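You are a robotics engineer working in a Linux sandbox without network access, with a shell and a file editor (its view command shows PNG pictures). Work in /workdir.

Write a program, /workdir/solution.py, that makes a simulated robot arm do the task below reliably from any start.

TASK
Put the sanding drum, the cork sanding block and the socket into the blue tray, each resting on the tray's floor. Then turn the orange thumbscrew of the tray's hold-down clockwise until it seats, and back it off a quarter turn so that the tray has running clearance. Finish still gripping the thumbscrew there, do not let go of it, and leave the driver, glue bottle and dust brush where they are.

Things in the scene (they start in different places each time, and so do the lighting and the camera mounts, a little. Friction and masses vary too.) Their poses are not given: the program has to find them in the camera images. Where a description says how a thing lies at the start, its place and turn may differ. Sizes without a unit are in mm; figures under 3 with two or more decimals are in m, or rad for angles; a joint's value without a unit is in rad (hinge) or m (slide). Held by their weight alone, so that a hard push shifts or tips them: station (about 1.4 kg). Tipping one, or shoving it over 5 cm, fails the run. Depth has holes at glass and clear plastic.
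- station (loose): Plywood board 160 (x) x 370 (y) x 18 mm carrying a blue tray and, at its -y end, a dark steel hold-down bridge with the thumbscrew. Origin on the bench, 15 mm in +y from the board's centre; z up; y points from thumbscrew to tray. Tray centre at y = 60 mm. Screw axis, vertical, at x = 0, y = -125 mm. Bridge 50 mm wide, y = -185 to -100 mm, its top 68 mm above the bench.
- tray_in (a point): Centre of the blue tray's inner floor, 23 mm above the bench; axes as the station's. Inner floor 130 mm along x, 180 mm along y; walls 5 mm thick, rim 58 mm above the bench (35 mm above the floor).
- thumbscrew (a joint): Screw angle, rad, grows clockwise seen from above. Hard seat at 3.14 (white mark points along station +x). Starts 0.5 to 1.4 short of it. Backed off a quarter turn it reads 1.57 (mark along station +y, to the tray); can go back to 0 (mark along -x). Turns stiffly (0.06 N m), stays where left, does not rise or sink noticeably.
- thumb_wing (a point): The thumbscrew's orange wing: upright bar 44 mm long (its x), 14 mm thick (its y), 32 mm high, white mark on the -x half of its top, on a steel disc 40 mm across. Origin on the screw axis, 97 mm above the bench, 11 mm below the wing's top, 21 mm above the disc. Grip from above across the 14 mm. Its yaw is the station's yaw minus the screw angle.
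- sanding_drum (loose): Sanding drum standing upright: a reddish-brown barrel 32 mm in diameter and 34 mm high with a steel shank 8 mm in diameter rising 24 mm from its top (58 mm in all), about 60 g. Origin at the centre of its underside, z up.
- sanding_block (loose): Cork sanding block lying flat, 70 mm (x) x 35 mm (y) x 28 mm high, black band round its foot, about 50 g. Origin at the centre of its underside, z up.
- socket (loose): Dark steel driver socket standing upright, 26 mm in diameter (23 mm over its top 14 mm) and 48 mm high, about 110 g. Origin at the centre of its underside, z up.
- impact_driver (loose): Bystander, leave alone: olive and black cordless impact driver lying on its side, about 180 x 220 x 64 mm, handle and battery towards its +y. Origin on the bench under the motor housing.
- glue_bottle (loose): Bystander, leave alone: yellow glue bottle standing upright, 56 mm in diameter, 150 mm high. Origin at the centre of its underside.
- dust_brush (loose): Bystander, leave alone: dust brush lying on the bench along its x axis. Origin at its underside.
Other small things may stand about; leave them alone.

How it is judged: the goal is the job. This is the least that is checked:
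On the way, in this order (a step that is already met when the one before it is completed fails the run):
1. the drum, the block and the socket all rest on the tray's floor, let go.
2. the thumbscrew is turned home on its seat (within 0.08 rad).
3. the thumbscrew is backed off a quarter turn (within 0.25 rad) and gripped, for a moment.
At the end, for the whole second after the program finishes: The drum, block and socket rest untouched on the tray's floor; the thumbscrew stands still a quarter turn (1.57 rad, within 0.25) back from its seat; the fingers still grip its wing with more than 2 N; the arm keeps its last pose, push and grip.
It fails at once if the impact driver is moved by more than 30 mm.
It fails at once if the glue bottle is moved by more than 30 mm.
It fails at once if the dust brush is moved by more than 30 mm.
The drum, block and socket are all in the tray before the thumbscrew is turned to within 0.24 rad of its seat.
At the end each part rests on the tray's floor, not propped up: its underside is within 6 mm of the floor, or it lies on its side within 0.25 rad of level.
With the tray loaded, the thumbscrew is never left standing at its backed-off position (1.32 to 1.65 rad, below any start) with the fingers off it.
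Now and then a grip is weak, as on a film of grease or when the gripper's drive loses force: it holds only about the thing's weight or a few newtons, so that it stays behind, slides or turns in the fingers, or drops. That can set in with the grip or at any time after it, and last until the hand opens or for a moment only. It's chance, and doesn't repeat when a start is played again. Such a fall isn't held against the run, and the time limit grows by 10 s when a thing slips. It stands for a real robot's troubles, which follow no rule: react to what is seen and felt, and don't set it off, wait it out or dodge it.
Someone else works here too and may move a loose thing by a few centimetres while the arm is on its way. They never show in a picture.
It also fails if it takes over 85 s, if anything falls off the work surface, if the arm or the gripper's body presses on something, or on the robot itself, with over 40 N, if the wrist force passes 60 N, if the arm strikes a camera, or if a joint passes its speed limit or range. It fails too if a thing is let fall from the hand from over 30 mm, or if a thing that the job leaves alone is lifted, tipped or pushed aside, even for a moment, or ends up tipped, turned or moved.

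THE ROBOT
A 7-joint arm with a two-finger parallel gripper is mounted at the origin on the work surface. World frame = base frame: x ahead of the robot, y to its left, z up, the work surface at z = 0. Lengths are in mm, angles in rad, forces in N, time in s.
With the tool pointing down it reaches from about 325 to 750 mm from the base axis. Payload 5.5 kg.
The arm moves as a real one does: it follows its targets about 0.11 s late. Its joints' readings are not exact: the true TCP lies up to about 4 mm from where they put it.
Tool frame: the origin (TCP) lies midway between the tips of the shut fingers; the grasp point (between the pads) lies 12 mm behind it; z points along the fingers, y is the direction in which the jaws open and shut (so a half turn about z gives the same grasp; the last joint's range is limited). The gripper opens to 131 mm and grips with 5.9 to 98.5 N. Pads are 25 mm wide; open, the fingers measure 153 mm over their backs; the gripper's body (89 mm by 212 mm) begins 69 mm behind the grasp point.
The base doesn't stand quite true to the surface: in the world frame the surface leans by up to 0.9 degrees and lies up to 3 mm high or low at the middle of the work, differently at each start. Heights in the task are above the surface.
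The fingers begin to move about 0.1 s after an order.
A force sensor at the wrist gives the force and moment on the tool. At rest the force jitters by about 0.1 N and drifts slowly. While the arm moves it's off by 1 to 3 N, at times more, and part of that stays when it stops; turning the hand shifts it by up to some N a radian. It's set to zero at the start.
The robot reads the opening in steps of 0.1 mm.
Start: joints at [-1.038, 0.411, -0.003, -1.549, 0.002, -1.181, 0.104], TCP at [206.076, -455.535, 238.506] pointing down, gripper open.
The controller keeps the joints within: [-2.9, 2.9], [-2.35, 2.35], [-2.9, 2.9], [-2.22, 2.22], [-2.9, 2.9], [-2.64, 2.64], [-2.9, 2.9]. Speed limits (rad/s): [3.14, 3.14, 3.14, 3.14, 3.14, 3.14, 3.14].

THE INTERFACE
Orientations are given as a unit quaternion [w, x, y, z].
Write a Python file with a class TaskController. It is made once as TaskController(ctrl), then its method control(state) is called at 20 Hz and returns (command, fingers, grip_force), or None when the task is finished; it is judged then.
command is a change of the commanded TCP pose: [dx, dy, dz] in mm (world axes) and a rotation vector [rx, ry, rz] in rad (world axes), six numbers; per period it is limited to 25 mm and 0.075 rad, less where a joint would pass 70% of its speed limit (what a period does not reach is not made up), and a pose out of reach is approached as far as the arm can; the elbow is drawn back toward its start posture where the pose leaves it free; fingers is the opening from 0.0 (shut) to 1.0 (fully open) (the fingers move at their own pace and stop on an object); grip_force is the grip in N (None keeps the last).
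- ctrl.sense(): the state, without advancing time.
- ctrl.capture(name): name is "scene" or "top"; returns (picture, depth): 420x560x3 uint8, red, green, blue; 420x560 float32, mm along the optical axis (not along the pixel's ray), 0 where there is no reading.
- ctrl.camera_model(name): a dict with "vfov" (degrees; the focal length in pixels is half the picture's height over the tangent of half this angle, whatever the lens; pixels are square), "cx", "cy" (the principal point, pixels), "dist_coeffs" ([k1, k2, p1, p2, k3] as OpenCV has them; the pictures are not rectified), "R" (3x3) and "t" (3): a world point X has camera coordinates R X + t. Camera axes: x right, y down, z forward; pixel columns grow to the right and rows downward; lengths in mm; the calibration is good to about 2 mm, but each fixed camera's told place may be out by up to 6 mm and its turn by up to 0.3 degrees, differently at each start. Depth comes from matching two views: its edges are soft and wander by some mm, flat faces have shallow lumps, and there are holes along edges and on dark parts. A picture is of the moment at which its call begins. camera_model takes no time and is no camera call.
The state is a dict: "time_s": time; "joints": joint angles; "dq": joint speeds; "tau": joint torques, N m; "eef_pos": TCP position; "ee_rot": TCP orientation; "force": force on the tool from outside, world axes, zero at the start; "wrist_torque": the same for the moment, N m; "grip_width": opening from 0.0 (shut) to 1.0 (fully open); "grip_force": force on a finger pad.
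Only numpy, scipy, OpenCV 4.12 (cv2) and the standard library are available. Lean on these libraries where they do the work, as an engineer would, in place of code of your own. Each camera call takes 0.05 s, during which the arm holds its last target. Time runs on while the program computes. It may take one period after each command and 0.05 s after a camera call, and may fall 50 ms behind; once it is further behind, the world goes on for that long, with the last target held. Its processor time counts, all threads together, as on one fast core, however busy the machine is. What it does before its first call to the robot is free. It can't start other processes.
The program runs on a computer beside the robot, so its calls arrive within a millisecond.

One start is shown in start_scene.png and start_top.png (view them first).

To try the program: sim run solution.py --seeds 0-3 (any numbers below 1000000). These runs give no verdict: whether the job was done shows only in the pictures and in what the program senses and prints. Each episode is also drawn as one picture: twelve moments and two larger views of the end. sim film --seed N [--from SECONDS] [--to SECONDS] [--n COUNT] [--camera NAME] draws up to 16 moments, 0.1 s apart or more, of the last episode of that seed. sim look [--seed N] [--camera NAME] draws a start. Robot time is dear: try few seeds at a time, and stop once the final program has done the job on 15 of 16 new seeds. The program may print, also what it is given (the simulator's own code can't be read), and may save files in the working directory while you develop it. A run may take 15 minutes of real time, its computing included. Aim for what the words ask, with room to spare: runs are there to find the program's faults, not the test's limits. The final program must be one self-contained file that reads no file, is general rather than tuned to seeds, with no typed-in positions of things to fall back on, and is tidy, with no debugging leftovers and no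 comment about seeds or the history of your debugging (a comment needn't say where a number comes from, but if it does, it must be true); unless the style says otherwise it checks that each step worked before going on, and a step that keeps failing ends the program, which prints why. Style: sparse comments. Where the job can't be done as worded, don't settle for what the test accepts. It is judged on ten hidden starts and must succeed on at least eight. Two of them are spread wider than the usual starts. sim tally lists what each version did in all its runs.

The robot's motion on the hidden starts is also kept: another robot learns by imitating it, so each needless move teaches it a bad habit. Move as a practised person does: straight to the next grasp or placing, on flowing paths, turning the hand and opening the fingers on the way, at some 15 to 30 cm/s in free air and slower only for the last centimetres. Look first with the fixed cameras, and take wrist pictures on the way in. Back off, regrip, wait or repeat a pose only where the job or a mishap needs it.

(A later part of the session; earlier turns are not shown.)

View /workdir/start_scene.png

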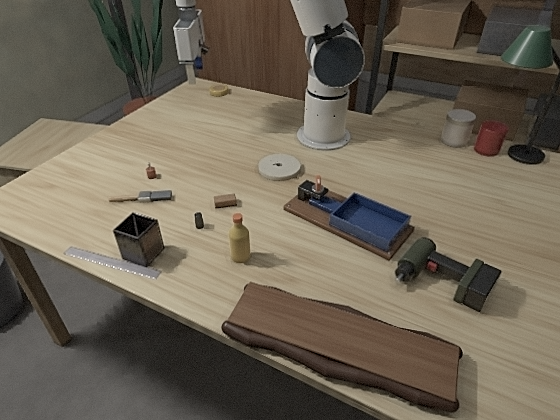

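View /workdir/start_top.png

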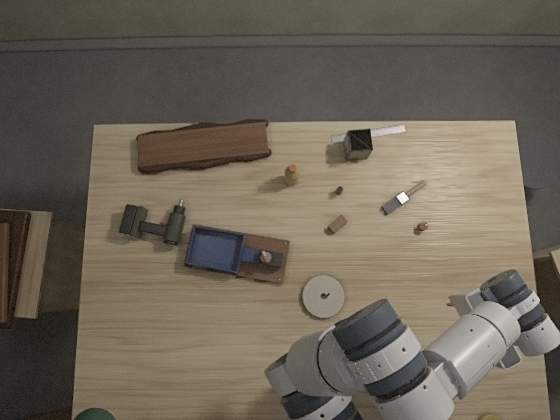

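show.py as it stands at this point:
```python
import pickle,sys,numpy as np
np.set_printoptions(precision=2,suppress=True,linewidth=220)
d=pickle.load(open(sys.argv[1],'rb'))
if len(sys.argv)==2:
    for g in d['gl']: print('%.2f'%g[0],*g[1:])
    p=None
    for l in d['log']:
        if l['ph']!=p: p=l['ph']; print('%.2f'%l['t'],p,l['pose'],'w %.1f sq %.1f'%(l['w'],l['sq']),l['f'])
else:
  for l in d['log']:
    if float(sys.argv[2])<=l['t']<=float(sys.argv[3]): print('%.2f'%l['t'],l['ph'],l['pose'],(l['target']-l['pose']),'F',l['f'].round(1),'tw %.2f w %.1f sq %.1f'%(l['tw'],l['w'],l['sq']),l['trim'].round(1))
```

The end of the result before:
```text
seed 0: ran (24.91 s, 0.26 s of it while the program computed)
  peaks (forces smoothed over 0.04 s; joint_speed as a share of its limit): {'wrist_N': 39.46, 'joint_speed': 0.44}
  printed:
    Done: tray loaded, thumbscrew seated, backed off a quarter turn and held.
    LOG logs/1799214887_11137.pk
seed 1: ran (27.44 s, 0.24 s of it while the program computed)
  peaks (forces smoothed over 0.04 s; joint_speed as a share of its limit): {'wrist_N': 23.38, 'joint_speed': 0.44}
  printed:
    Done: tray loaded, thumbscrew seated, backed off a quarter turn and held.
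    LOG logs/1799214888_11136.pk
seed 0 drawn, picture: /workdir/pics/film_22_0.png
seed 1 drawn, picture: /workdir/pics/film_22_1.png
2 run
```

View /workdir/pics/film_22_0.png

```bash
cd /workdir; for f in logs/*; do python3 show.py $f; done; f=$(ls logs/*|head -1); python3 show.py $f 0 7.5;  python3 show.py $f 20 26
```

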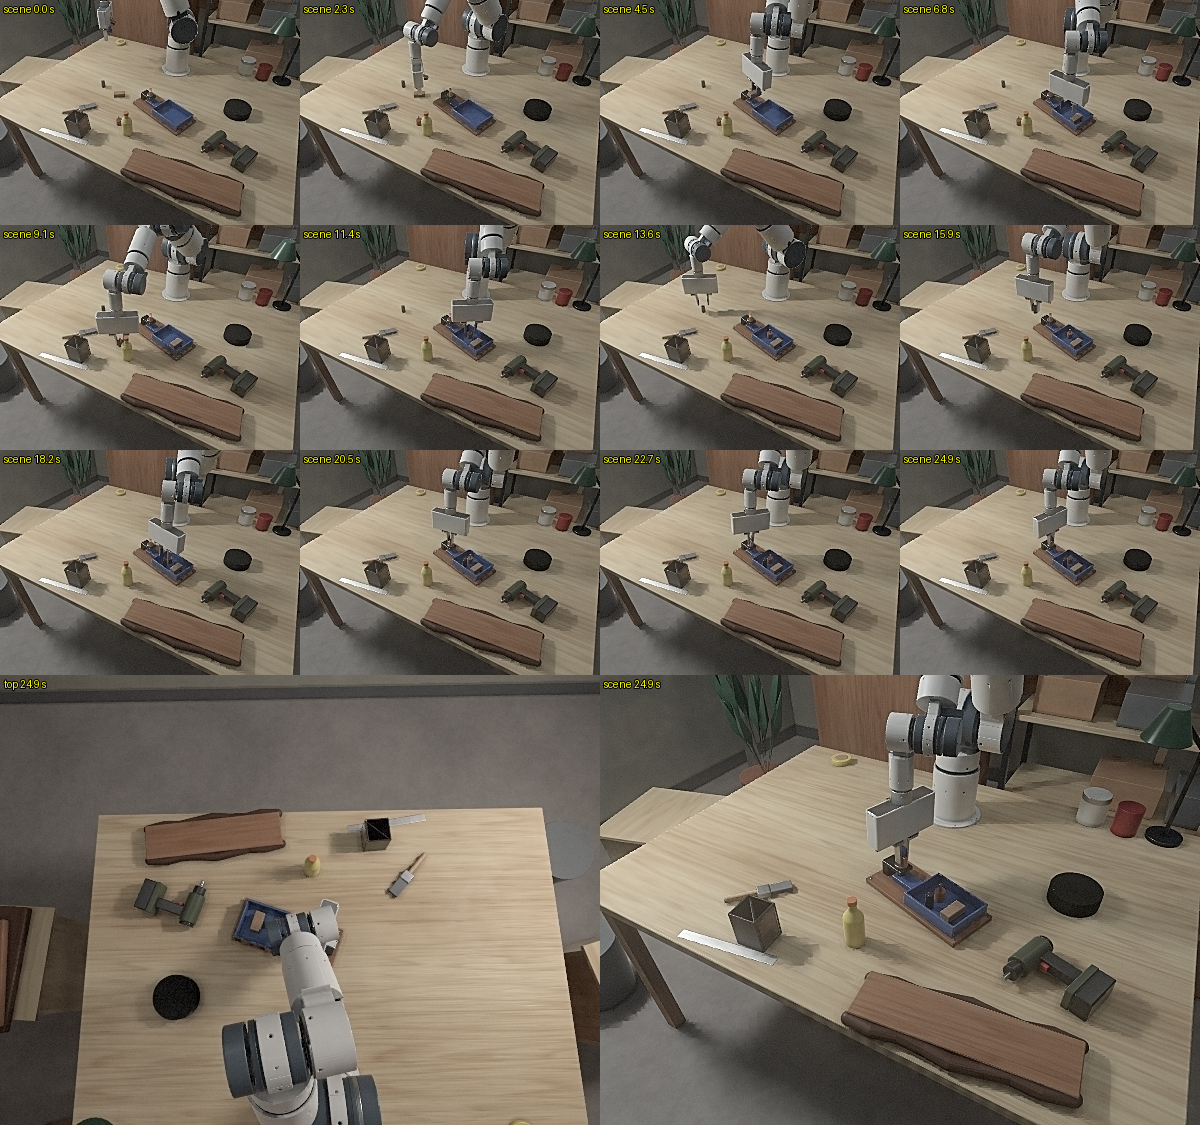

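```text
1.59 scene [ 388. -275.  127.   -1.] [-3.5 -0.5  4.5] [0. 0. 0. 0.] {'block': (array([0.23, 0.77, 0.  , 0.  ]), 0.9, 1.0), 'drum': (array([-0.47, -0.48,  0.  ,  0.  ]), 0.75, 0.9), 'socket': (array([-0.,  0.,  0.,  0.]), 0.8, 1.0)} 0.02
2.04 scene [ 465. -197.   79.   -1.] [-3.2 -0.3  6.2] [0. 0. 0. 0.] {'block': (array([-0.48,  0.29,  0.  ,  0.  ]), 0.92, 1.0), 'drum': (array([-0., -0.,  0.,  0.]), 0.91, 0.87), 'socket': (array([-0.,  0.,  0.,  0.]), 0.87, 1.0)} 0.022
4.74 scene [525. 149. 116.  -0.] [-3.5 -0.5  7.3] [0. 0. 0. 0.] {} 0.009
7.44 scene [639.  65.  90.   0.] [-3.8 -0.8  8. ] [0. 0. 0. 0.] {'drum': (array([-0., -0.,  0.,  0.]), 0.78, 0.88), 'socket': (array([-0.25, -0.19,  0.  ,  0.  ]), 0.77, 1.0)} 0.015
7.89 scene [691. -24.  78.   0.] [-4.  -1.5  8.1] [0. 0. 0. 0.] {'drum': (array([-0.21,  0.39,  0.  ,  0.  ]), 0.89, 0.87), 'socket': (array([0., 0., 0., 0.]), 0.77, 1.0)} 0.017
9.94 scene [558. 117.  94.   1.] [-4.1 -1.2  8.3] [0. 0. 0. 0.] {} 0.013
12.99 scene [ 461. -198.  107.    1.] [-4.2 -0.8  7.9] [0. 0. 0. 0.] {'socket': (array([0.14, 0.06, 0.  , 0.  ]), 0.73, 1.0)} 0.018
13.44 scene [ 450. -314.   83.    1.] [-4.5 -0.2  7.7] [0. 0. 0. 0.] {'socket': (array([0.67, 0.62, 0.  , 0.  ]), 0.67, 1.0)} 0.018
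16.49 scene [526.  85. 129.  -0.] [-4.2 -0.1  8.1] [0. 0. 0. 0.] {} 0.012
18.74 scene [502.  97. 129.   0.] [-3.9 -0.6  8.1] [0. 0. 0. 0.] {} 0.013
19.09 scene [473.  45. 136.   0.] [-3.9 -0.6  8.1] [0. 0. 0. 0.] {} 0.011
0.29 pick/travel [ 204.23 -449.12  230.56   -1.15] w 131.0 sq 0.0 [ 0.04 -0.29 -0.17]
2.59 pick/close/wait [ 483.77 -183.05   10.35   -0.96] w 67.0 sq 0.0 [-0.55 -0.44 -0.53]
2.74 pick/close [ 482.97 -182.82    6.64   -0.96] w 62.0 sq 0.0 [ 0.28 -0.11  0.09]
2.94 place/travel [ 482.57 -181.24    6.92   -0.96] w 34.8 sq 18.0 [ 0.52 -0.01  0.06]
5.49 place [538.77 240.68  39.24  -0.34] w 34.8 sq 18.0 [ 0.02 -0.79 -0.  ]
5.84 place/release [537.04 239.67  29.21  -0.33] w 34.8 sq 18.0 [-2.9   1.   17.31]
6.04 pick/travel [534.36 238.63  26.6   -0.33] w 45.7 sq 0.0 [-0.85 -0.75 -0.62]
8.39 pick/close/wait [700.44 -37.16  15.02   0.54] w 64.0 sq 0.0 [ 0.06 -0.45 -0.18]
8.54 pick/close [700.09 -38.67   9.84   0.54] w 58.8 sq 0.0 [ 0.27  0.02 -0.17]
8.74 place/travel [698.95 -36.59   9.75   0.54] w 31.5 sq 18.0 [-0.05 -0.13 -0.29]
10.69 place [497.93 175.93  36.58   0.54] w 31.5 sq 18.0 [ 0.56 -0.41 -0.53]
10.84 place/release [497.45 176.42  30.95   0.54] w 31.5 sq 18.0 [-0.16  0.73  5.5 ]
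11.04 pick/travel [496.3  175.95  28.81   0.54] w 42.4 sq 0.0 [-0.64 -0.45 -0.07]
13.99 pick/close/wait [ 450.55 -333.55   13.77    0.54] w 58.0 sq 0.0 [-0.22  0.59  0.02]
14.14 pick/close [ 449.25 -334.18   10.82    0.54] w 52.9 sq 0.0 [0.29 0.27 0.21]
14.34 place/travel [ 448.89 -334.73   10.72    0.54] w 25.4 sq 18.0 [ 0.22 -0.03 -0.79]
17.24 place [540.29 166.51  39.29  -0.33] w 25.4 sq 18.0 [-0.3  -0.59 -1.04]
17.54 place/release [541.56 165.71  32.38  -0.33] w 25.4 sq 18.0 [-1.74 -0.18  9.97]
17.74 travel [540.19 165.47  29.04  -0.33] w 36.3 sq 0.0 [-1.95 -0.47 -0.69]
19.54 close/wait [466.19  32.26  92.89   0.52] w 48.0 sq 0.0 [ 0.67 -0.47 -0.14]
19.69 close [463.62  31.74  85.37   0.52] w 42.9 sq 0.0 [ 0.11 -0.07 -0.27]
19.89 run/set_thumbscrew [463.02  31.68  84.79   0.52] w 13.9 sq 39.9 [ 2.63 -2.9   6.7 ]
23.14 wait [461.93  32.65  84.55   1.18] w 13.9 sq 40.0 [-3.96  3.55 37.86]
23.44 run [461.74  32.72  84.73   1.21] w 13.9 sq 40.0 [ 3.35  0.95 13.75]
1.99 scene [ 458. -362.  119.   -0.] [-2.8 -1.6 -6.9] [0. 0. 0. 0.] {'block': (array([-0.38, -0.51,  0.  ,  0.  ]), 0.88, 1.0), 'drum': (array([-0.94, -0.21,  0.  ,  0.  ]), 0.86, 1.0), 'socket': (array([0., 0., 0., 0.]), 0.94, 1.0)} 0.023
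2.44 scene [ 543. -334.   78.    0.] [-2.4 -2.7 -7.2] [0. 0. 0. 0.] {'block': (array([0.3 , 0.02, 0.  , 0.  ]), 0.91, 1.0), 'drum': (array([-0.7 , -0.68,  0.  ,  0.  ]), 0.86, 1.0), 'socket': (array([0., 0., 0., 0.]), 0.9, 1.0)} 0.02
5.94 scene [586. 248. 114.   0.] [-2.  -2.9 -6.3] [0. 0. 0. 0.] {} 0.014
9.54 scene [ 470. -139.   90.    0.] [-2.3 -2.3 -6.2] [0. 0. 0. 0.] {'drum': (array([-0.16,  0.32,  0.  ,  0.  ]), 0.87, 1.0), 'socket': (array([-0.19, -0.13,  0.  ,  0.  ]), 0.9, 1.0)} 0.019
9.94 scene [ 441. -244.   85.    0.] [-2.5 -2.5 -6.4] [0. 0. 0. 0.] {'drum': (array([ 0.08, -0.15,  0.  ,  0.  ]), 0.83, 1.0), 'socket': (array([0., 0., 0., 0.]), 0.9, 1.0)} 0.019
12.94 scene [560. 172.  92.   0.] [-2.1 -2.6 -5.7] [0. 0. 0. 0.] {} 0.012
15.84 scene [629.  -0. 113.   0.] [-1.9 -2.9 -5.6] [0. 0. 0. 0.] {'socket': (array([-0.19, -0.13,  0.  ,  0.  ]), 0.9, 1.0)} 0.015
16.29 scene [ 651. -114.   81.    0.] [-1.8 -2.8 -5.2] [0. 0. 0. 0.] {'socket': (array([0., 0., 0., 0.]), 0.91, 1.0)} 0.012
18.84 scene [643. 202. 138.   0.] [-1.6 -3.1 -4.9] [0. 0. 0. 0.] {} 0.012
21.19 scene [652. 200. 131.   1.] [-1.5 -3.  -4.5] [0. 0. 0. 0.] {} 0.011
21.54 scene [657. 145. 137.   1.] [-1.1 -3.1 -4.3] [0. 0. 0. 0.] {} 0.014
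0.34 pick/travel [ 202.19 -450.92  236.64   -1.15] w 131.0 sq 0.0 [-0.05 -0.15  0.61]
2.99 pick/close/wait [ 559.26 -332.1    13.47    0.3 ] w 67.0 sq 0.0 [-0.47 -0.68 -0.93]
3.14 pick/close [ 559.27 -329.49    9.06    0.3 ] w 62.0 sq 0.0 [0.14 0.09 0.1 ]
3.34 place/travel [ 558.88 -328.26    9.06    0.3 ] w 34.9 sq 17.8 [-0.57  0.5   2.62]
6.69 place [592.53 343.02  37.82   0.3 ] w 34.9 sq 17.8 [-0.22 -0.9   0.48]
6.94 place/release [592.67 340.26  30.61   0.29] w 34.9 sq 17.8 [-2.4  -0.75  9.08]
7.14 pick/travel [592.14 339.5   28.52   0.3 ] w 45.8 sq 0.0 [-0.58 -1.18 -0.14]
10.49 pick/close/wait [ 435.36 -268.78   11.75    0.29] w 64.0 sq 0.0 [ 0.28  0.2  -1.31]
10.64 pick/close [ 435.39 -267.23    6.61    0.3 ] w 58.8 sq 0.0 [ 0.13  0.04 -0.17]
10.84 place/travel [ 435.79 -266.68    6.79    0.3 ] w 31.5 sq 18.0 [ 0.34  0.01 -0.05]
13.69 place [586.54 267.45  39.94   0.3 ] w 31.5 sq 18.0 [ 0.28 -0.57 -1.24]
14.09 place/release [586.49 265.87  28.45   0.3 ] w 31.5 sq 18.0 [-3.66 -0.85  9.83]
14.29 pick/travel [585.89 265.57  25.73   0.3 ] w 42.4 sq 0.0 [-1.04 -0.42 -0.32]
16.79 pick/close/wait [ 655.51 -126.84   15.14    0.3 ] w 58.0 sq 0.0 [-0.15  0.32 -0.48]
16.94 pick/close [ 654.55 -126.78   10.02    0.3 ] w 52.9 sq 0.0 [-0.22  0.13  0.45]
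17.14 place/travel [ 654.84 -127.31   10.37    0.3 ] w 25.5 sq 18.0 [ 0.09  0.15 -0.73]
19.59 place [638.59 286.01  38.18   0.3 ] w 25.5 sq 18.0 [-0.33 -0.67 -1.16]
19.89 place/release [639.93 283.71  32.12   0.3 ] w 25.5 sq 18.0 [-1.8  -0.22  7.41]
20.09 travel [639.33 283.1   29.14   0.3 ] w 36.4 sq 0.0 [-0.68 -0.52 -0.25]
21.99 close/wait [659.05 130.88  91.29   1.32] w 48.0 sq 0.0 [-0.13 -0.2  -0.65]
22.14 close [657.68 132.67  84.85   1.32] w 42.9 sq 0.0 [ 0.15  0.76 -0.38]
22.34 run/set_thumbscrew [657.36 132.89  84.95   1.32] w 13.9 sq 39.6 [-0.69 -1.41  2.42]
25.74 wait [654.1  134.58  84.83   1.82] w 13.9 sq 39.8 [-6.63  2.31 17.02]
26.04 run [653.9  134.52  84.92   1.85] w 13.9 sq 39.8 [1.36 3.98 5.56]
0.29 pick/travel [ 204.23 -449.12  230.56   -1.15] [ 0.9   0.86 -0.51  0.  ] F [ 0.  -0.3 -0.2] tw 0.00 w 131.0 sq 0.0 [0. 0. 0.]
0.34 pick/travel [ 204.23 -449.12  230.56   -1.15] [ 3.3   3.15 -1.88  0.  ] F [-0.2  0.   0.1] tw -0.00 w 131.0 sq 0.0 [0. 0. 0.]
0.39 pick/travel [ 204.15 -448.96  230.62   -1.15] [ 7.28  6.7  -4.16  0.  ] F [-0.4  0.  -0. ] tw 0.00 w 131.0 sq 0.0 [0. 0. 0.]
0.44 pick/travel [ 204.08 -448.85  230.84   -1.15] [12.74 11.74 -7.45  0.01] F [-0.8 -0.8  0.4] tw -0.00 w 125.8 sq 0.0 [0. 0. 0.]
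0.49 pick/travel [ 205.61 -447.92  230.75   -1.15] [ 18.11  17.38 -11.29   0.02] F [-1.9  0.1  0.4] tw -0.00 w 116.5 sq 0.0 [0. 0. 0.]
0.54 pick/travel [ 210.5  -446.04  229.47   -1.15] [ 21.55  23.44 -14.75   0.02] F [-0.7 -1.3  0.5] tw -0.01 w 105.6 sq 0.0 [ 0.1  0.4 -0.3]
0.59 pick/travel [ 216.49 -441.29  225.75   -1.14] [ 24.21  26.95 -15.96   0.02] F [-1.1 -0.6 -0.4] tw 0.00 w 94.0 sq 0.0 [ 0.   0.9 -0.6]
0.64 pick/travel [ 223.12 -434.1   220.97   -1.14] [ 26.25  28.02 -16.12   0.02] F [-0.6  0.8  0.1] tw 0.00 w 82.5 sq 0.0 [ 0.   1.2 -0.7]
0.69 pick/travel [ 231.16 -425.92  216.21   -1.13] [ 26.87  28.09 -16.29   0.02] F [-0.6  0.4  0. ] tw -0.00 w 72.7 sq 0.0 [ 0.   1.5 -0.8]
0.74 pick/travel [ 239.87 -417.26  211.31   -1.13] [ 26.82  27.7  -16.32   0.02] F [-1.  -0.3 -0.3] tw 0.00 w 69.0 sq 0.0 [ 0.   1.8 -0.9]
0.79 pick/travel [ 248.92 -408.51  206.39   -1.12] [ 26.43  27.21 -16.34   0.02] F [ 0.3  0.7 -0.8] tw -0.00 w 67.7 sq 0.0 [-0.   2.  -1.1]
0.84 pick/travel [ 257.95 -399.8   201.46   -1.11] [ 26.07  26.76 -16.34   0.02] F [ 0.7 -0.3 -0. ] tw -0.01 w 67.3 sq 0.0 [-0.1  2.1 -1.2]
0.89 pick/travel [ 266.79 -391.17  196.46   -1.11] [ 25.89  26.38 -16.28   0.02] F [ 0.3 -0.4 -0.9] tw -0.00 w 67.1 sq 0.0 [-0.2  2.2 -1.3]
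0.94 pick/travel [ 275.57 -382.58  191.71   -1.1 ] [ 25.77  26.05 -16.46   0.02] F [ 0.1 -0.6 -0.9] tw 0.00 w 67.0 sq 0.0 [-0.4  2.2 -1.4]
0.99 pick/travel [ 284.45 -374.25  187.55   -1.1 ] [ 25.55  25.98 -17.23   0.02] F [ 0.5  0.7 -0.2] tw 0.00 w 67.0 sq 0.0 [-0.5  2.3 -1.7]
1.04 pick/travel [ 293.33 -366.19  183.66   -1.09] [ 25.33  26.17 -18.27   0.02] F [0.7 0.9 0.7] tw 0.01 w 67.0 sq 0.0 [-0.7  2.4 -2. ]
1.09 pick/travel [ 302.15 -358.34  179.73   -1.08] [ 25.18  26.58 -19.27   0.02] F [0.2 0.2 0.7] tw 0.01 w 67.0 sq 0.0 [-0.9  2.5 -2.5]
1.14 pick/travel [ 310.84 -350.23  174.94   -1.08] [ 25.15  26.73 -19.42   0.02] F [0.6 0.5 0.4] tw -0.00 w 67.0 sq 0.0 [-1.1  2.6 -3. ]
1.19 pick/travel [ 319.32 -341.85  169.63   -1.07] [ 25.33  26.61 -19.05   0.02] F [ 0.4 -0.1 -0. ] tw 0.01 w 67.0 sq 0.0 [-1.3  2.8 -3.4]
1.24 pick/travel [ 327.8  -333.48  164.25   -1.07] [ 25.51  26.51 -18.59   0.02] F [-0.5  0.6 -0. ] tw 0.00 w 67.0 sq 0.0 [-1.5  2.9 -3.8]
1.29 pick/travel [ 336.26 -325.07  158.77   -1.06] [ 25.72  26.35 -18.05   0.02] F [-0.6 -0.5 -0.1] tw 0.00 w 67.0 sq 0.0 [-1.6  3.  -4.2]
1.34 pick/travel [ 344.74 -316.7   153.38   -1.06] [ 25.9   26.24 -17.6    0.02] F [-0.1  0.4 -1.2] tw -0.00 w 67.0 sq 0.0 [-1.7  3.1 -4.4]
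1.39 pick/travel [ 353.27 -308.36  148.06   -1.05] [ 26.03  26.16 -17.2    0.02] F [ 0.2  0.7 -0.1] tw -0.00 w 67.0 sq 0.0 [-1.8  3.1 -4.7]
1.44 pick/travel [ 361.84 -300.02  142.79   -1.04] [ 26.13  26.08 -16.87   0.02] F [ 0.3 -1.1 -0. ] tw 0.01 w 67.0 sq 0.0 [-1.9  3.2 -4.8]
1.49 pick/travel [ 370.41 -291.7   137.57   -1.04] [ 26.21  26.02 -16.58   0.02] F [0.6 0.5 0.3] tw 0.00 w 67.0 sq 0.0 [-2.   3.2 -5. ]
1.54 pick/travel [ 379.01 -283.37  132.39   -1.03] [ 31.48  30.9  -19.29   0.02] F [-0.2  0.7  0.1] tw 0.01 w 67.0 sq 0.0 [-2.1  3.3 -5.1]
1.59 pick/travel [ 387.68 -275.09  127.28   -1.03] [ 36.7   35.96 -22.07   0.03] F [-0.5  0.6  0.7] tw 0.01 w 67.0 sq 0.0 [-2.1  3.3 -5.2]
1.69 pick/travel [ 404.43 -255.85  116.52   -1.01] [ 28.66  25.13 -16.26   0.02] F [ 2.5  2.5 -1.8] tw 0.02 w 67.0 sq 0.0 [-1.7  3.5 -5.4]
1.74 pick/travel [ 409.16 -248.99  112.9    -1.01] [ 32.65  26.7  -17.58   0.02] F [-1.6 -1.2  1.5] tw -0.01 w 67.0 sq 0.0 [-1.2  3.8 -5.6]
1.79 pick/travel [ 416.93 -241.1   108.02   -1.01] [ 33.57  27.22 -17.7    0.02] F [-2.1 -1.4 -0. ] tw 0.00 w 67.0 sq 0.0 [-0.7  3.9 -5.6]
1.84 pick/travel [ 428.26 -230.66  102.02   -1.  ] [ 30.85  25.07 -16.92   0.02] F [ 1.2  0.9 -0.6] tw 0.00 w 67.0 sq 0.0 [-0.4  3.8 -5.5]
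1.89 pick/travel [ 438.8  -221.55   95.64   -0.99] [ 28.55  23.86 -16.03   0.02] F [ 1.9 -0.   0.5] tw -0.00 w 67.0 sq 0.0 [-0.2  3.6 -5.3]
1.94 pick/travel [ 447.96 -212.77   89.4    -0.98] [ 26.38  21.72 -15.42   0.02] F [ 1.2 -0.1 -0.6] tw 0.00 w 67.0 sq 0.0 [ 0.   3.4 -5.1]
1.99 pick/travel [ 456.86 -204.42   83.86   -0.98] [ 24.67  20.24 -20.46   0.02] F [0.2 0.6 0.2] tw 0.00 w 67.0 sq 0.0 [ 0.2  3.1 -4.9]
2.04 pick/travel [ 465.44 -196.93   78.53   -0.97] [ 18.36  15.28 -28.37   0.01] F [0.8 0.5 0.3] tw 0.00 w 67.0 sq 0.0 [ 0.3  3.  -4.7]
2.14 pick/travel [ 479.55 -183.88   66.4    -0.96] [  4.4    2.63 -23.11   0.  ] F [ 0.9  2.7 -0.8] tw -0.00 w 67.0 sq 0.0 [ 0.5  2.9 -4.8]
2.19 pick/travel [ 482.79 -181.67   60.65   -0.96] [  1.18   0.55 -22.96  -0.  ] F [-0.9  0.4  1.7] tw -0.00 w 67.0 sq 0.0 [ 0.5  2.7 -5.1]
2.24 pick/travel [ 485.7  -181.12   52.18   -0.96] [ -1.7    0.03 -20.    -0.  ] F [ 1.1 -2.   0.6] tw 0.00 w 67.0 sq 0.0 [ 0.3  2.6 -5.2]
2.29 pick/travel [ 486.69 -179.09   43.31   -0.96] [ -2.68  -1.98 -16.63  -0.  ] F [-0.9  1.1 -1.6] tw -0.00 w 67.0 sq 0.0 [-0.1  2.4 -5.1]
2.34 pick/travel [ 488.57 -178.46   36.93   -0.96] [ -4.56  -2.61 -15.74  -0.  ] F [1.  0.4 0.1] tw -0.00 w 67.0 sq 0.0 [-0.5  2.  -4.9]
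2.39 pick/travel [ 488.75 -178.8    30.93   -0.96] [ -4.74  -2.27 -15.19  -0.  ] F [-0.  -0.5 -0.4] tw 0.00 w 67.0 sq 0.0 [-1.   1.8 -4.7]
2.44 pick/travel [ 487.51 -180.01   25.24   -0.96] [ -3.5   -1.06 -13.83  -0.  ] F [-0.5  0.3 -0.6] tw -0.00 w 67.0 sq 0.0 [-1.4  1.6 -4.5]
2.49 pick/travel [ 486.2  -181.58   19.9    -0.96] [ -2.19   0.51 -11.11   0.  ] F [-0.9 -0.9 -0.1] tw -0.00 w 67.0 sq 0.0 [-1.7  1.7 -4.2]
2.54 pick/travel [ 484.98 -182.63   14.71   -0.96] [-0.97  1.56 -6.71  0.  ] F [-1.1 -0.8 -0. ] tw 0.01 w 67.0 sq 0.0 [-1.8  1.9 -4. ]
2.59 pick/close/wait [ 483.77 -183.05   10.35   -0.96] [ 0.24  1.98 -2.35  0.  ] F [-0.5 -0.4 -0.5] tw -0.00 w 67.0 sq 0.0 [-1.8  2.1 -3.9]
2.64 pick/close/wait [ 482.9  -183.2     7.57   -0.96] [ 1.11  2.12  0.43 -0.  ] F [-0.1 -0.2 -0.7] tw 0.00 w 67.0 sq 0.0 [-1.7  2.4 -3.7]
2.69 pick/close/wait [ 482.72 -183.18    6.56   -0.96] [ 1.29  2.11  1.44 -0.  ] F [-0.2 -0.2 -0.2] tw 0.00 w 67.0 sq 0.0 [-1.5  2.6 -3.5]
2.74 pick/close [ 482.97 -182.82    6.64   -0.96] [ 1.04  1.75  1.36 -0.  ] F [ 0.3 -0.1  0.1] tw -0.00 w 62.0 sq 0.0 [-1.4  2.8 -3.3]
2.79 pick/close [ 482.95 -182.38    6.84   -0.96] [ 1.06  1.31  1.16 -0.  ] F [0.2 0.  0.6] tw 0.00 w 52.5 sq 0.0 [-1.2  3.  -3.2]
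2.84 pick/close [ 482.7  -181.86    6.73   -0.96] [ 1.31  0.79  1.27 -0.  ] F [ 0.1 -0.2  0.2] tw 0.00 w 41.6 sq 0.0 [-1.1  3.1 -3. ]
2.89 pick/close [ 482.61 -181.52    6.81   -0.96] [ 1.4   0.44  1.19 -0.  ] F [ 0.  -0.6  0.1] tw -0.01 w 34.8 sq 18.0 [-0.9  3.1 -2.9]
2.94 place/travel [ 482.57 -181.24    6.92   -0.96] [1.47 0.34 2.42 0.  ] F [ 0.5 -0.   0.1] tw 0.00 w 34.8 sq 18.0 [-0.7  3.1 -2.8]
2.99 place/travel [ 482.29 -180.99    6.87   -0.96] [1.8  0.56 6.03 0.  ] F [-0.6  0.1 -0.4] tw 0.01 w 34.8 sq 18.0 [-0.5  3.1 -2.6]
3.04 place/travel [ 482.78 -180.99    7.25   -0.96] [ 1.44  1.66 11.39  0.  ] F [ 0.3 -0.  -0.1] tw -0.00 w 34.8 sq 18.0 [-0.4  3.1 -2.5]
3.09 place/travel [ 482.47 -180.73    7.93   -0.96] [ 2.1   4.16 18.25  0.01] F [ 0.7  0.1 -0. ] tw 0.01 w 34.8 sq 18.0 [-0.2  3.1 -2.4]
3.14 place/travel [ 480.9  -179.64    9.31   -0.96] [ 4.39  8.74 24.9   0.01] F [-0.1 -0.4 -2. ] tw 0.00 w 34.8 sq 18.0 [ 0.2  3.  -2. ]
3.19 place/travel [ 479.93 -178.25   14.03   -0.96] [ 6.45 16.05 28.16  0.03] F [-1.2 -0.9 -1.6] tw 0.00 w 34.8 sq 18.0 [ 0.7  2.8 -1.5]
3.24 place/travel [ 481.26 -176.19   22.15   -0.95] [ 6.36 23.88 27.8   0.04] F [-0.1 -1.6 -0.3] tw 0.00 w 34.8 sq 18.0 [ 1.1  2.8 -1.1]
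3.29 place/travel [ 483.61 -171.74   31.73   -0.95] [ 5.26 29.41 25.86  0.04] F [ 0.  -1.5  0.2] tw 0.00 w 34.8 sq 18.0 [ 1.3  2.8 -0.9]
< truncated lines 130-170 >
... [-0.6  3.6 -3.6]
5.44 place/travel [539.6  242.25  44.26  -0.34] [ -2.83  -2.24 -10.09   0.  ] F [ 0.  -0.7  0.5] tw 0.01 w 34.8 sq 18.0 [-0.9  3.4 -3.5]
5.49 place [538.77 240.68  39.24  -0.34] [-2.   -0.68 -6.07  0.  ] F [ 0.  -0.8 -0. ] tw 0.01 w 34.8 sq 18.0 [-0.9  3.4 -3.5]
5.54 place [537.8  239.61  35.38  -0.34] [-1.03  0.4  -3.21  0.  ] F [-0.2 -0.4 -0.6] tw 0.01 w 34.8 sq 18.0 [-0.9  3.4 -3.5]
5.59 place [537.44 239.04  33.19  -0.33] [-0.67  0.96 -2.02  0.  ] F [-0.9 -0.2 -0.5] tw 0.01 w 34.8 sq 18.0 [-0.9  3.4 -3.5]
5.64 place [537.83 239.06  32.3   -0.33] [-1.06  0.95 -2.13 -0.  ] F [-0.1 -0.3  0. ] tw 0.01 w 34.8 sq 18.0 [-0.9  3.4 -3.5]
5.69 place [537.76 239.43  31.56  -0.33] [-0.99  0.57 -2.39 -0.  ] F [ 0.2 -0.2  0.6] tw 0.01 w 34.8 sq 18.0 [-0.9  3.4 -3.5]
5.74 place [537.27 239.65  30.53  -0.33] [-0.5   0.36 -2.36 -0.  ] F [ 0.2 -0.3  0.5] tw 0.01 w 34.8 sq 18.0 [-0.9  3.4 -3.5]
5.79 place [536.95 239.66  29.45  -0.33] [-0.18  0.35 -2.27 -0.  ] F [ 0.1 -0.5  0.5] tw 0.01 w 34.8 sq 18.0 [-0.9  3.4 -3.5]
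5.84 place/release [537.04 239.67  29.21  -0.33] [-0.27  0.34  0.   -0.  ] F [-2.9  1.  17.3] tw 0.01 w 34.8 sq 18.0 [-0.9  3.4 -3.5]
5.89 place/release [537.05 239.68  29.13  -0.33] [-0.28  0.32  0.08 -0.  ] F [-5.9  0.7 31. ] tw -0.01 w 34.8 sq 18.0 [-0.9  3.4 -3.5]
5.94 place/release [537.04 239.66  29.16  -0.33] [-0.27  0.35  0.06 -0.  ] F [-3.2  1.5 27.1] tw -0.03 w 34.8 sq 18.0 [-0.9  3.4 -3.5]
5.99 place/release [535.35 239.02  27.35  -0.33] [ 1.43  0.98  1.87 -0.  ] F [ 0.6  0.6 -0.3] tw 0.01 w 39.8 sq 0.0 [-0.9  3.4 -3.5]
6.04 pick/travel [534.36 238.63  26.6   -0.33] [ 2.41  1.38  3.96 -0.  ] F [-0.9 -0.7 -0.6] tw 0.01 w 45.7 sq 0.0 [-0.9  3.4 -3.5]
6.09 pick/travel [535.45 239.14  27.49  -0.33] [ 1.32  0.87  6.68 -0.  ] F [0.6 0.1 0.9] tw 0.01 w 47.7 sq 0.0 [-0.8  3.5 -3.3]
6.14 pick/travel [535.73 239.42  27.59  -0.33] [ 1.04  0.58 12.42 -0.  ] F [-0.3 -0.1 -0.1] tw 0.01 w 48.4 sq 0.0 [-0.6  3.5 -3.1]
6.19 pick/travel [535.56 239.51  28.13  -0.33] [ 1.23  0.46 19.98  0.  ] F [ 0.3 -0.2 -0.2] tw 0.00 w 48.7 sq 0.0 [-0.5  3.6 -2.8]
6.24 pick/travel [534.2  238.96  29.66  -0.33] [ 2.69  0.82 28.8   0.  ] F [-0.3 -0.  -1.1] tw 0.00 w 48.8 sq 0.0 [-0.2  3.7 -2.4]
6.29 pick/travel [532.73 238.33  33.94  -0.33] [ 4.68  0.56 35.06  0.  ] F [-1.6 -1.1 -1.8] tw 0.01 w 48.8 sq 0.0 [ 0.3  3.9 -1.9]
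6.34 pick/travel [533.34 238.34  42.72  -0.33] [ 5.39 -1.69 34.74  0.01] F [-0.7 -0.5 -0.4] tw 0.00 w 48.8 sq 0.0 [ 0.7  4.1 -1.4]
6.39 pick/travel [534.96 238.81  53.96  -0.33] [ 5.93 -5.86 29.41  0.02] F [ 0.1 -0.1  0.4] tw 0.02 w 48.8 sq 0.0 [ 1.   4.2 -1. ]
6.44 pick/travel [536.86 238.95  65.38  -0.32] [  7.2  -11.4   21.87   0.03] F [-0.8  1.3  0.7] tw -0.00 w 48.8 sq 0.0 [ 1.   4.2 -0.7]
6.49 pick/travel [539.56 236.9   75.41  -0.32] [  8.9  -16.89  13.88   0.05] F [-0.9  1.   1.1] tw 0.00 w 48.8 sq 0.0 [ 0.9  4.2 -0.5]
6.54 pick/travel [542.7  232.88  82.81  -0.31] [ 11.21 -22.19   7.11   0.06] F [-0.2 -0.6  2. ] tw 0.00 w 48.8 sq 0.0 [ 0.7  4.3 -0.5]
6.59 pick/travel [545.58 228.08  87.29  -0.29] [ 14.04 -27.15   2.71   0.08] F [-0.2  0.2  0.8] tw 0.01 w 48.8 sq 0.0 [ 0.4  4.3 -0.6]
6.64 pick/travel [548.81 222.06  89.42  -0.27] [ 16.53 -30.9    0.58   0.09] F [0.2 0.8 1.1] tw 0.00 w 48.8 sq 0.0 [ 0.3  4.1 -0.6]
6.69 pick/travel [553.11 213.57  90.05  -0.24] [ 17.94 -32.17  -0.05   0.09] F [1.7 0.7 0.5] tw 0.00 w 54.0 sq 0.0 [ 0.4  3.9 -0.6]
6.74 pick/travel [558.4  203.17  90.75  -0.21] [ 18.36 -31.54  -0.75   0.09] F [-0.5 -0.6 -0.5] tw 0.01 w 60.3 sq 0.0 [ 0.5  3.7 -0.7]
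6.79 pick/travel [564.9  192.76  92.62  -0.18] [ 17.57 -30.89  -2.62   0.1 ] F [-0.  -1.  -0.2] tw 0.01 w 62.8 sq 0.0 [ 0.4  3.6 -1.1]
6.84 pick/travel [571.65 182.67  94.17  -0.15] [ 16.53 -30.57  -4.17   0.1 ] F [ 1.  -0.7  1.6] tw 0.00 w 63.6 sq 0.0 [ 0.3  3.6 -1.5]
6.89 pick/travel [577.64 172.66  94.41  -0.12] [ 16.26 -30.32  -4.41   0.1 ] F [ 0.2 -0.6  1.4] tw 0.01 w 63.9 sq 0.0 [ 0.1  3.6 -2. ]
6.94 pick/travel [583.12 162.65  94.    -0.09] [ 16.48 -30.08  -4.     0.1 ] F [-0.1  0.   0.1] tw 0.02 w 64.0 sq 0.0 [-0.   3.6 -2.5]
6.99 pick/travel [588.58 152.8   93.41  -0.06] [ 16.74 -30.    -3.41   0.1 ] F [ 0.3 -0.4  0. ] tw 0.01 w 64.0 sq 0.0 [-0.1  3.7 -2.9]
7.04 pick/travel [594.   143.01  92.79  -0.03] [ 17.03 -29.97  -2.79   0.1 ] F [-0.2 -0.5  0.1] tw 0.01 w 64.0 sq 0.0 [-0.2  3.7 -3.2]
7.09 pick/travel [599.49 133.26  92.26  -0.  ] [ 17.25 -29.98  -2.26   0.1 ] F [-0.7  0.4  0.2] tw 0.01 w 64.0 sq 0.0 [-0.3  3.8 -3.5]
7.14 pick/travel [605.02 123.51  91.8    0.03] [ 17.43 -30.    -1.8    0.1 ] F [-0.3  0.4  0.8] tw 0.02 w 64.0 sq 0.0 [-0.3  3.8 -3.7]
7.19 pick/travel [610.65 113.81  91.45   0.06] [ 17.51 -30.07  -1.45   0.1 ] F [-0.1  0.2  0.3] tw 0.02 w 64.0 sq 0.0 [-0.3  3.8 -3.9]
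7.24 pick/travel [616.25 104.1   91.12   0.09] [ 17.62 -30.11  -1.12   0.1 ] F [ 0.2  0.2 -1.5] tw 0.01 w 64.0 sq 0.0 [-0.4  3.8 -4. ]
7.29 pick/travel [621.89  94.39  90.87   0.12] [ 17.7  -30.17  -0.87   0.1 ] F [-0.8 -0.5 -0.9] tw 0.02 w 64.0 sq 0.0 [-0.4  3.9 -4.1]
7.34 pick/travel [627.56  84.65  90.68   0.15] [ 17.73 -30.2   -0.68   0.1 ] F [ 1.3 -0.8 -0.2] tw 0.02 w 64.0 sq 0.0 [-0.4  3.9 -4.2]
7.39 pick/travel [633.21  74.93  90.47   0.19] [ 21.22 -36.1   -0.47   0.12] F [-0.6  0.3  1.2] tw 0.01 w 64.0 sq 0.0 [-0.3  3.9 -4.3]
7.44 pick/travel [638.88  65.2   90.35   0.22] [ 24.69 -42.    -0.36   0.13] F [-1.   0.9 -1. ] tw 0.00 w 64.0 sq 0.0 [-0.3  3.9 -4.3]
20.04 run/set_thumbscrew [463.06  31.59  84.76   0.5 ] [ 1.81  0.49  2.24 -0.11] F [ 1.4 -0.9 11.6] tw 0.09 w 13.9 sq 39.9 [-2.6  3.6 -5.4]
20.09 run/set_thumbscrew [463.12  31.56  84.76   0.47] [ 1.75  0.52  2.24 -0.14] F [ 1.2 -1.7 11.7] tw 0.10 w 13.9 sq 39.9 [-2.6  3.6 -5.4]
20.14 run/set_thumbscrew [463.19  31.46  84.75   0.44] [ 1.68  0.62  2.25 -0.15] F [-0.6 -1.9 14.1] tw 0.10 w 13.9 sq 39.9 [-2.6  3.6 -5.4]
20.19 run/set_thumbscrew [463.26  31.37  84.76   0.39] [ 1.61  0.72  2.24 -0.16] F [-0.7 -1.8 14.6] tw 0.10 w 13.9 sq 39.9 [-2.6  3.6 -5.4]
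20.24 run/set_thumbscrew [463.28  31.25  84.74   0.34] [ 1.59  0.83  2.26 -0.17] F [-0.9 -2.1 14.3] tw 0.10 w 13.9 sq 39.9 [-2.6  3.6 -5.4]
20.29 run/set_thumbscrew [463.33  31.12  84.75   0.29] [ 1.54  0.94  2.25 -0.17] F [-0.3 -2.4 14.7] tw 0.10 w 13.9 sq 39.9 [-2.6  3.6 -5.4]
20.34 run/set_thumbscrew [463.37  31.    84.75   0.23] [ 1.49  1.01  2.25 -0.17] F [-0.  -3.2 14.2] tw 0.11 w 13.9 sq 39.9 [-2.6  3.6 -5.4]
20.39 run/set_thumbscrew [463.41  30.89  84.73   0.18] [ 1.46  1.08  2.27 -0.17] F [ 0.1 -3.  14.8] tw 0.11 w 13.9 sq 39.9 [-2.6  3.6 -5.4]
20.44 run/set_thumbscrew [463.43  30.77  84.74   0.12] [ 1.44  1.15  2.26 -0.17] F [ 0.2 -3.1 14.8] tw 0.11 w 13.9 sq 39.9 [-2.6  3.6 -5.4]
20.49 run/set_thumbscrew [463.46  30.63  84.74   0.07] [ 1.41  1.22  2.26 -0.17] F [-0.5 -4.  14.1] tw 0.10 w 13.9 sq 39.9 [-2.6  3.6 -5.4]
20.54 run/set_thumbscrew [463.47  30.51  84.73   0.01] [ 1.4   1.25  2.27 -0.17] F [ 0.3 -4.1 14.6] tw 0.11 w 13.9 sq 39.9 [-2.6  3.6 -5.4]
20.59 run/set_thumbscrew [463.45  30.34  84.73  -0.04] [ 1.42  1.33  2.27 -0.16] F [ 1.  -4.4 13.9] tw 0.10 w 13.9 sq 39.9 [-2.6  3.6 -5.4]
20.64 run/set_thumbscrew [463.48  30.23  84.73  -0.1 ] [ 1.39  1.32  2.27 -0.14] F [ 0.6 -4.9 14.3] tw 0.09 w 13.9 sq 39.9 [-2.6  3.6 -5.4]
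20.69 run/set_thumbscrew [463.48  30.12  84.73  -0.14] [ 1.39  1.35  2.27 -0.11] F [ 0.8 -4.2 15. ] tw 0.10 w 13.9 sq 39.9 [-2.6  3.6 -5.4]
20.74 run/set_thumbscrew [463.48  30.01  84.72  -0.19] [ 1.39  1.37  2.28 -0.09] F [-0.6 -4.2 15.2] tw 0.08 w 13.9 sq 39.9 [-2.6  3.6 -5.4]
20.79 run/set_thumbscrew [463.45  29.93  84.72  -0.22] [ 1.42  1.35  2.28 -0.06] F [-0.2 -4.3 16.4] tw 0.09 w 13.9 sq 39.9 [-2.6  3.6 -5.4]
20.84 run/set_thumbscrew [463.46  29.84  84.71  -0.25] [ 1.41  1.36  2.29 -0.04] F [-0.1 -4.  17. ] tw 0.08 w 13.9 sq 39.9 [-2.6  3.6 -5.4]
20.89 run/set_thumbscrew [463.44  29.81  84.72  -0.26] [ 1.42  1.32  2.28 -0.03] F [-0.2 -4.  16.9] tw 0.08 w 13.9 sq 39.9 [-2.6  3.6 -5.4]
20.94 run/set_thumbscrew [463.45  29.78  84.72  -0.27] [ 1.41  1.28  2.28 -0.03] F [-0.5 -3.8 16.7] tw 0.08 w 13.9 sq 39.9 [-2.6  3.6 -5.4]
20.99 run/set_thumbscrew [463.43  29.74  84.72  -0.28] [ 1.44  1.26  2.28 -0.03] F [-0.3 -3.5 16.4] tw 0.09 w 13.9 sq 39.9 [-2.6  3.6 -5.4]
21.04 run/set_thumbscrew [463.45  29.73  84.72  -0.29] [ 1.42  1.21  2.28 -0.03] F [-0.3 -3.6 16.1] tw 0.08 w 13.9 sq 39.9 [-2.6  3.6 -5.4]
21.09 run/set_thumbscrew [463.43  29.72  84.72  -0.3 ] [ 1.44  1.15  2.28 -0.03] F [ 0.3 -3.6 15.8] tw 0.09 w 13.9 sq 39.9 [-2.6  3.6 -5.4]
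21.14 run/set_thumbscrew [463.41  29.7   84.72  -0.31] [ 1.46  1.12  2.28 -0.03] F [-0.1 -3.2 15.8] tw 0.08 w 13.9 sq 39.9 [-2.6  3.6 -5.4]
21.19 run/set_thumbscrew [463.41  29.7   84.72  -0.32] [ 1.45  1.07  2.28 -0.03] F [ 0.2 -3.5 15.8] tw 0.08 w 13.9 sq 39.9 [-2.6  3.6 -5.4]
21.24 run/set_thumbscrew [463.41  29.68  84.73  -0.32] [ 1.46  1.03  2.27 -0.03] F [ 0.2 -3.5 15.5] tw 0.08 w 13.9 sq 39.9 [-2.6  3.6 -5.4]
21.29 run/set_thumbscrew [463.42  29.65  84.73  -0.33] [ 1.45  1.01  2.27 -0.03] F [ 0.2 -3.1 15. ] tw 0.09 w 13.9 sq 39.9 [-2.6  3.6 -5.4]
21.34 run/set_thumbscrew [463.4   29.65  84.72  -0.34] [ 1.47  0.95  2.28 -0.03] F [ 0.1 -3.5 15.1] tw 0.08 w 13.9 sq 39.9 [-2.6  3.6 -5.4]
21.39 run/set_thumbscrew [463.39  29.62  84.73  -0.35] [ 1.47  0.93  2.27 -0.03] F [-0.  -3.4 14.9] tw 0.09 w 13.9 sq 39.9 [-2.6  3.6 -5.4]
21.44 run/set_thumbscrew [463.38  29.61  84.73  -0.35] [ 1.49  0.89  2.27 -0.03] F [-0.  -3.2 14.8] tw 0.11 w 13.9 sq 39.9 [-2.6  3.6 -5.4]
21.49 run/set_thumbscrew [463.37  29.57  84.74  -0.36] [1.49 0.87 2.26 0.01] F [-0.1 -3.4 14.4] tw 0.33 w 13.9 sq 39.9 [-2.6  3.6 -5.4]
21.54 run/set_thumbscrew [463.4   29.59  84.73  -0.36] [1.47 0.78 2.27 0.04] F [ 0.  -3.6 14.4] tw 0.48 w 13.9 sq 40.0 [-2.6  3.6 -5.4]
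21.59 run/set_thumbscrew [463.4   29.6   84.73  -0.36] [1.47 0.73 2.27 0.08] F [ 0.  -3.4 14.7] tw 0.32 w 13.9 sq 39.9 [-2.6  3.6 -5.4]
21.64 run/set_thumbscrew [463.45  29.52  84.66  -0.35] [1.37 0.81 2.34 0.11] F [-3.3  1.9 24.1] tw -0.07 w 13.9 sq 39.9 [-2.6  3.6 -5.4]
21.69 run/set_thumbscrew [463.52  29.57  84.51  -0.32] [1.11 0.78 2.49 0.14] F [-6.6  2.7 40.8] tw -0.06 w 13.9 sq 40.0 [-2.6  3.6 -5.4]
21.74 run/set_thumbscrew [463.54  29.66  84.53  -0.28] [1.   0.73 2.47 0.16] F [-4.4  2.9 40. ] tw -0.08 w 13.9 sq 40.0 [-2.6  3.6 -5.4]
21.79 run/set_thumbscrew [463.53  29.78  84.52  -0.23] [0.94 0.64 2.48 0.17] F [-3.7  2.9 38.8] tw -0.06 w 13.9 sq 40.0 [-2.6  3.6 -5.4]
21.84 run/set_thumbscrew [463.53  29.91  84.54  -0.18] [0.91 0.54 2.46 0.17] F [-2.8  2.5 37.5] tw -0.07 w 13.9 sq 40.0 [-2.6  3.6 -5.4]
21.89 run/set_thumbscrew [463.53  30.02  84.54  -0.13] [0.87 0.42 2.46 0.17] F [-3.   2.  36.1] tw -0.08 w 13.9 sq 40.0 [-2.6  3.6 -5.4]
21.94 run/set_thumbscrew [463.55  30.17  84.55  -0.08] [0.82 0.32 2.45 0.17] F [-2.6  3.3 36.4] tw -0.07 w 13.9 sq 40.0 [-2.6  3.6 -5.4]
21.99 run/set_thumbscrew [463.54  30.3   84.54  -0.02] [0.79 0.23 2.46 0.17] F [-3.   2.9 36.4] tw -0.08 w 13.9 sq 40.0 [-2.6  3.6 -5.4]
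22.04 run/set_thumbscrew [463.56  30.43  84.57   0.03] [0.73 0.16 2.43 0.17] F [-3.1  3.5 36.5] tw -0.08 w 13.9 sq 40.0 [-2.6  3.6 -5.4]
22.09 run/set_thumbscrew [463.51  30.58  84.54   0.09] [0.74 0.07 2.46 0.17] F [-3.   3.4 36.7] tw -0.08 w 13.9 sq 40.0 [-2.6  3.6 -5.4]
22.14 run/set_thumbscrew [463.48  30.7   84.55   0.14] [0.74 0.03 2.45 0.17] F [-2.7  4.2 36.5] tw -0.08 w 13.9 sq 40.0 [-2.6  3.6 -5.4]
22.19 run/set_thumbscrew [463.45  30.83  84.54   0.2 ] [0.73 0.01 2.46 0.17] F [-3.1  4.6 36.4] tw -0.07 w 13.9 sq 40.0 [-2.6  3.6 -5.4]
22.24 run/set_thumbscrew [463.44  30.95  84.56   0.25] [ 0.67 -0.02  2.44  0.17] F [-3.8  4.2 37.4] tw -0.08 w 13.9 sq 40.0 [-2.6  3.6 -5.4]
22.29 run/set_thumbscrew [463.4   31.1   84.57   0.31] [ 0.64 -0.07  2.43  0.17] F [-3.5  4.5 37.2] tw -0.07 w 13.9 sq 40.0 [-2.6  3.6 -5.4]
22.34 run/set_thumbscrew [463.32  31.22  84.53   0.36] [ 0.67 -0.08  2.47  0.17] F [-3.4  4.8 37.2] tw -0.07 w 13.9 sq 40.0 [-2.6  3.6 -5.4]
22.39 run/set_thumbscrew [463.29  31.36  84.56   0.42] [ 0.63 -0.1   2.44  0.17] F [-3.8  4.9 37.2] tw -0.07 w 13.9 sq 40.0 [-2.6  3.6 -5.4]
22.44 run/set_thumbscrew [463.21  31.47  84.56   0.47] [ 0.63 -0.11  2.44  0.17] F [-3.8  4.8 37.5] tw -0.08 w 13.9 sq 40.0 [-2.6  3.6 -5.4]
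22.49 run/set_thumbscrew [463.14  31.6   84.56   0.53] [ 0.62 -0.14  2.44  0.17] F [-4.2  4.4 37.7] tw -0.07 w 13.9 sq 40.0 [-2.6  3.6 -5.4]
22.54 run/set_thumbscrew [463.06  31.72  84.55   0.58] [ 0.62 -0.16  2.45  0.17] F [-3.8  4.5 37.7] tw -0.06 w 13.9 sq 40.0 [-2.6  3.6 -5.4]
22.59 run/set_thumbscrew [462.99  31.83  84.56   0.64] [ 0.6  -0.17  2.44  0.17] F [-4.3  4.4 38.6] tw -0.07 w 13.9 sq 40.0 [-2.6  3.6 -5.4]
22.64 run/set_thumbscrew [462.9   31.93  84.55   0.69] [ 0.59 -0.2   2.45  0.17] F [-4.5  3.9 38.3] tw -0.07 w 13.9 sq 40.0 [-2.6  3.6 -5.4]
22.69 run/set_thumbscrew [462.81  32.04  84.55   0.75] [ 0.6  -0.22  2.45  0.17] F [-4.   4.1 38.9] tw -0.07 w 13.9 sq 40.0 [-2.6  3.6 -5.4]
22.74 run/set_thumbscrew [462.71  32.14  84.55   0.8 ] [ 0.61 -0.23  2.45  0.17] F [-4.1  4.3 39.2] tw -0.07 w 13.9 sq 40.0 [-2.6  3.6 -5.4]
22.79 run/set_thumbscrew [462.6   32.24  84.56   0.86] [ 0.65 -0.24  2.44  0.17] F [-3.8  4.2 38.3] tw -0.07 w 13.9 sq 40.0 [-2.6  3.6 -5.4]
22.84 run/set_thumbscrew [462.5   32.33  84.55   0.91] [ 0.7  -0.24  2.45  0.17] F [-3.4  4.5 38.4] tw -0.07 w 13.9 sq 40.0 [-2.6  3.6 -5.4]
22.89 run/set_thumbscrew [462.39  32.4   84.55   0.97] [ 0.74 -0.2   2.45  0.16] F [-3.6  4.9 38.8] tw -0.07 w 13.9 sq 40.0 [-2.6  3.6 -5.4]
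22.94 run/set_thumbscrew [462.27  32.48  84.56   1.02] [ 0.75 -0.17  2.44  0.14] F [-4.6  4.6 39.3] tw -0.06 w 13.9 sq 40.0 [-2.6  3.6 -5.4]
22.99 run/set_thumbscrew [462.15  32.52  84.55   1.07] [ 0.75 -0.13  2.45  0.12] F [-5.1  4.2 38.7] tw -0.05 w 13.9 sq 40.0 [-2.6  3.6 -5.4]
23.04 run/set_thumbscrew [462.07  32.58  84.55   1.11] [ 0.73 -0.13  2.45  0.1 ] F [-4.5  3.4 38.9] tw -0.05 w 13.9 sq 40.0 [-2.6  3.6 -5.4]
23.09 run/set_thumbscrew [461.99  32.64  84.55   1.15] [ 0.72 -0.13  2.45  0.06] F [-4.3  3.4 38.4] tw -0.05 w 13.9 sq 40.0 [-2.6  3.6 -5.4]
23.14 wait [461.93  32.65  84.55   1.18] [ 0.78 -0.14  2.45  0.04] F [-4.   3.6 37.9] tw -0.04 w 13.9 sq 40.0 [-2.6  3.6 -5.4]
23.19 wait [461.87  32.67  84.56   1.19] [ 0.84 -0.16  2.44  0.02] F [-4.2  2.8 37.3] tw -0.05 w 13.9 sq 40.0 [-2.6  3.6 -5.4]
23.24 wait [461.87  32.68  84.56   1.2 ] [ 0.84 -0.17  2.44  0.01] F [-4.3  3.1 38.1] tw -0.04 w 13.9 sq 40.0 [-2.6  3.6 -5.4]
23.29 wait [461.84  32.71  84.56   1.21] [ 0.87 -0.2   2.44  0.  ] F [-3.1  1.4 36.5] tw -0.04 w 13.9 sq 40.0 [-2.6  3.6 -5.4]
23.34 wait [461.78  32.7   84.6    1.21] [ 0.93 -0.19  2.4   0.  ] F [-0.2  1.8 30.2] tw -0.05 w 13.9 sq 40.0 [-2.6  3.6 -5.4]
23.39 wait [461.78  32.71  84.67   1.21] [ 0.93 -0.2   2.33 -0.  ] F [ 1.8  1.6 22.7] tw -0.04 w 13.9 sq 40.0 [-2.6  3.6 -5.4]
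23.44 run [461.74  32.72  84.73   1.21] [ 0.97 -0.21  2.27 -0.  ] F [ 3.3  0.9 13.8] tw -0.04 w 13.9 sq 40.0 [-2.6  3.6 -5.4]
```

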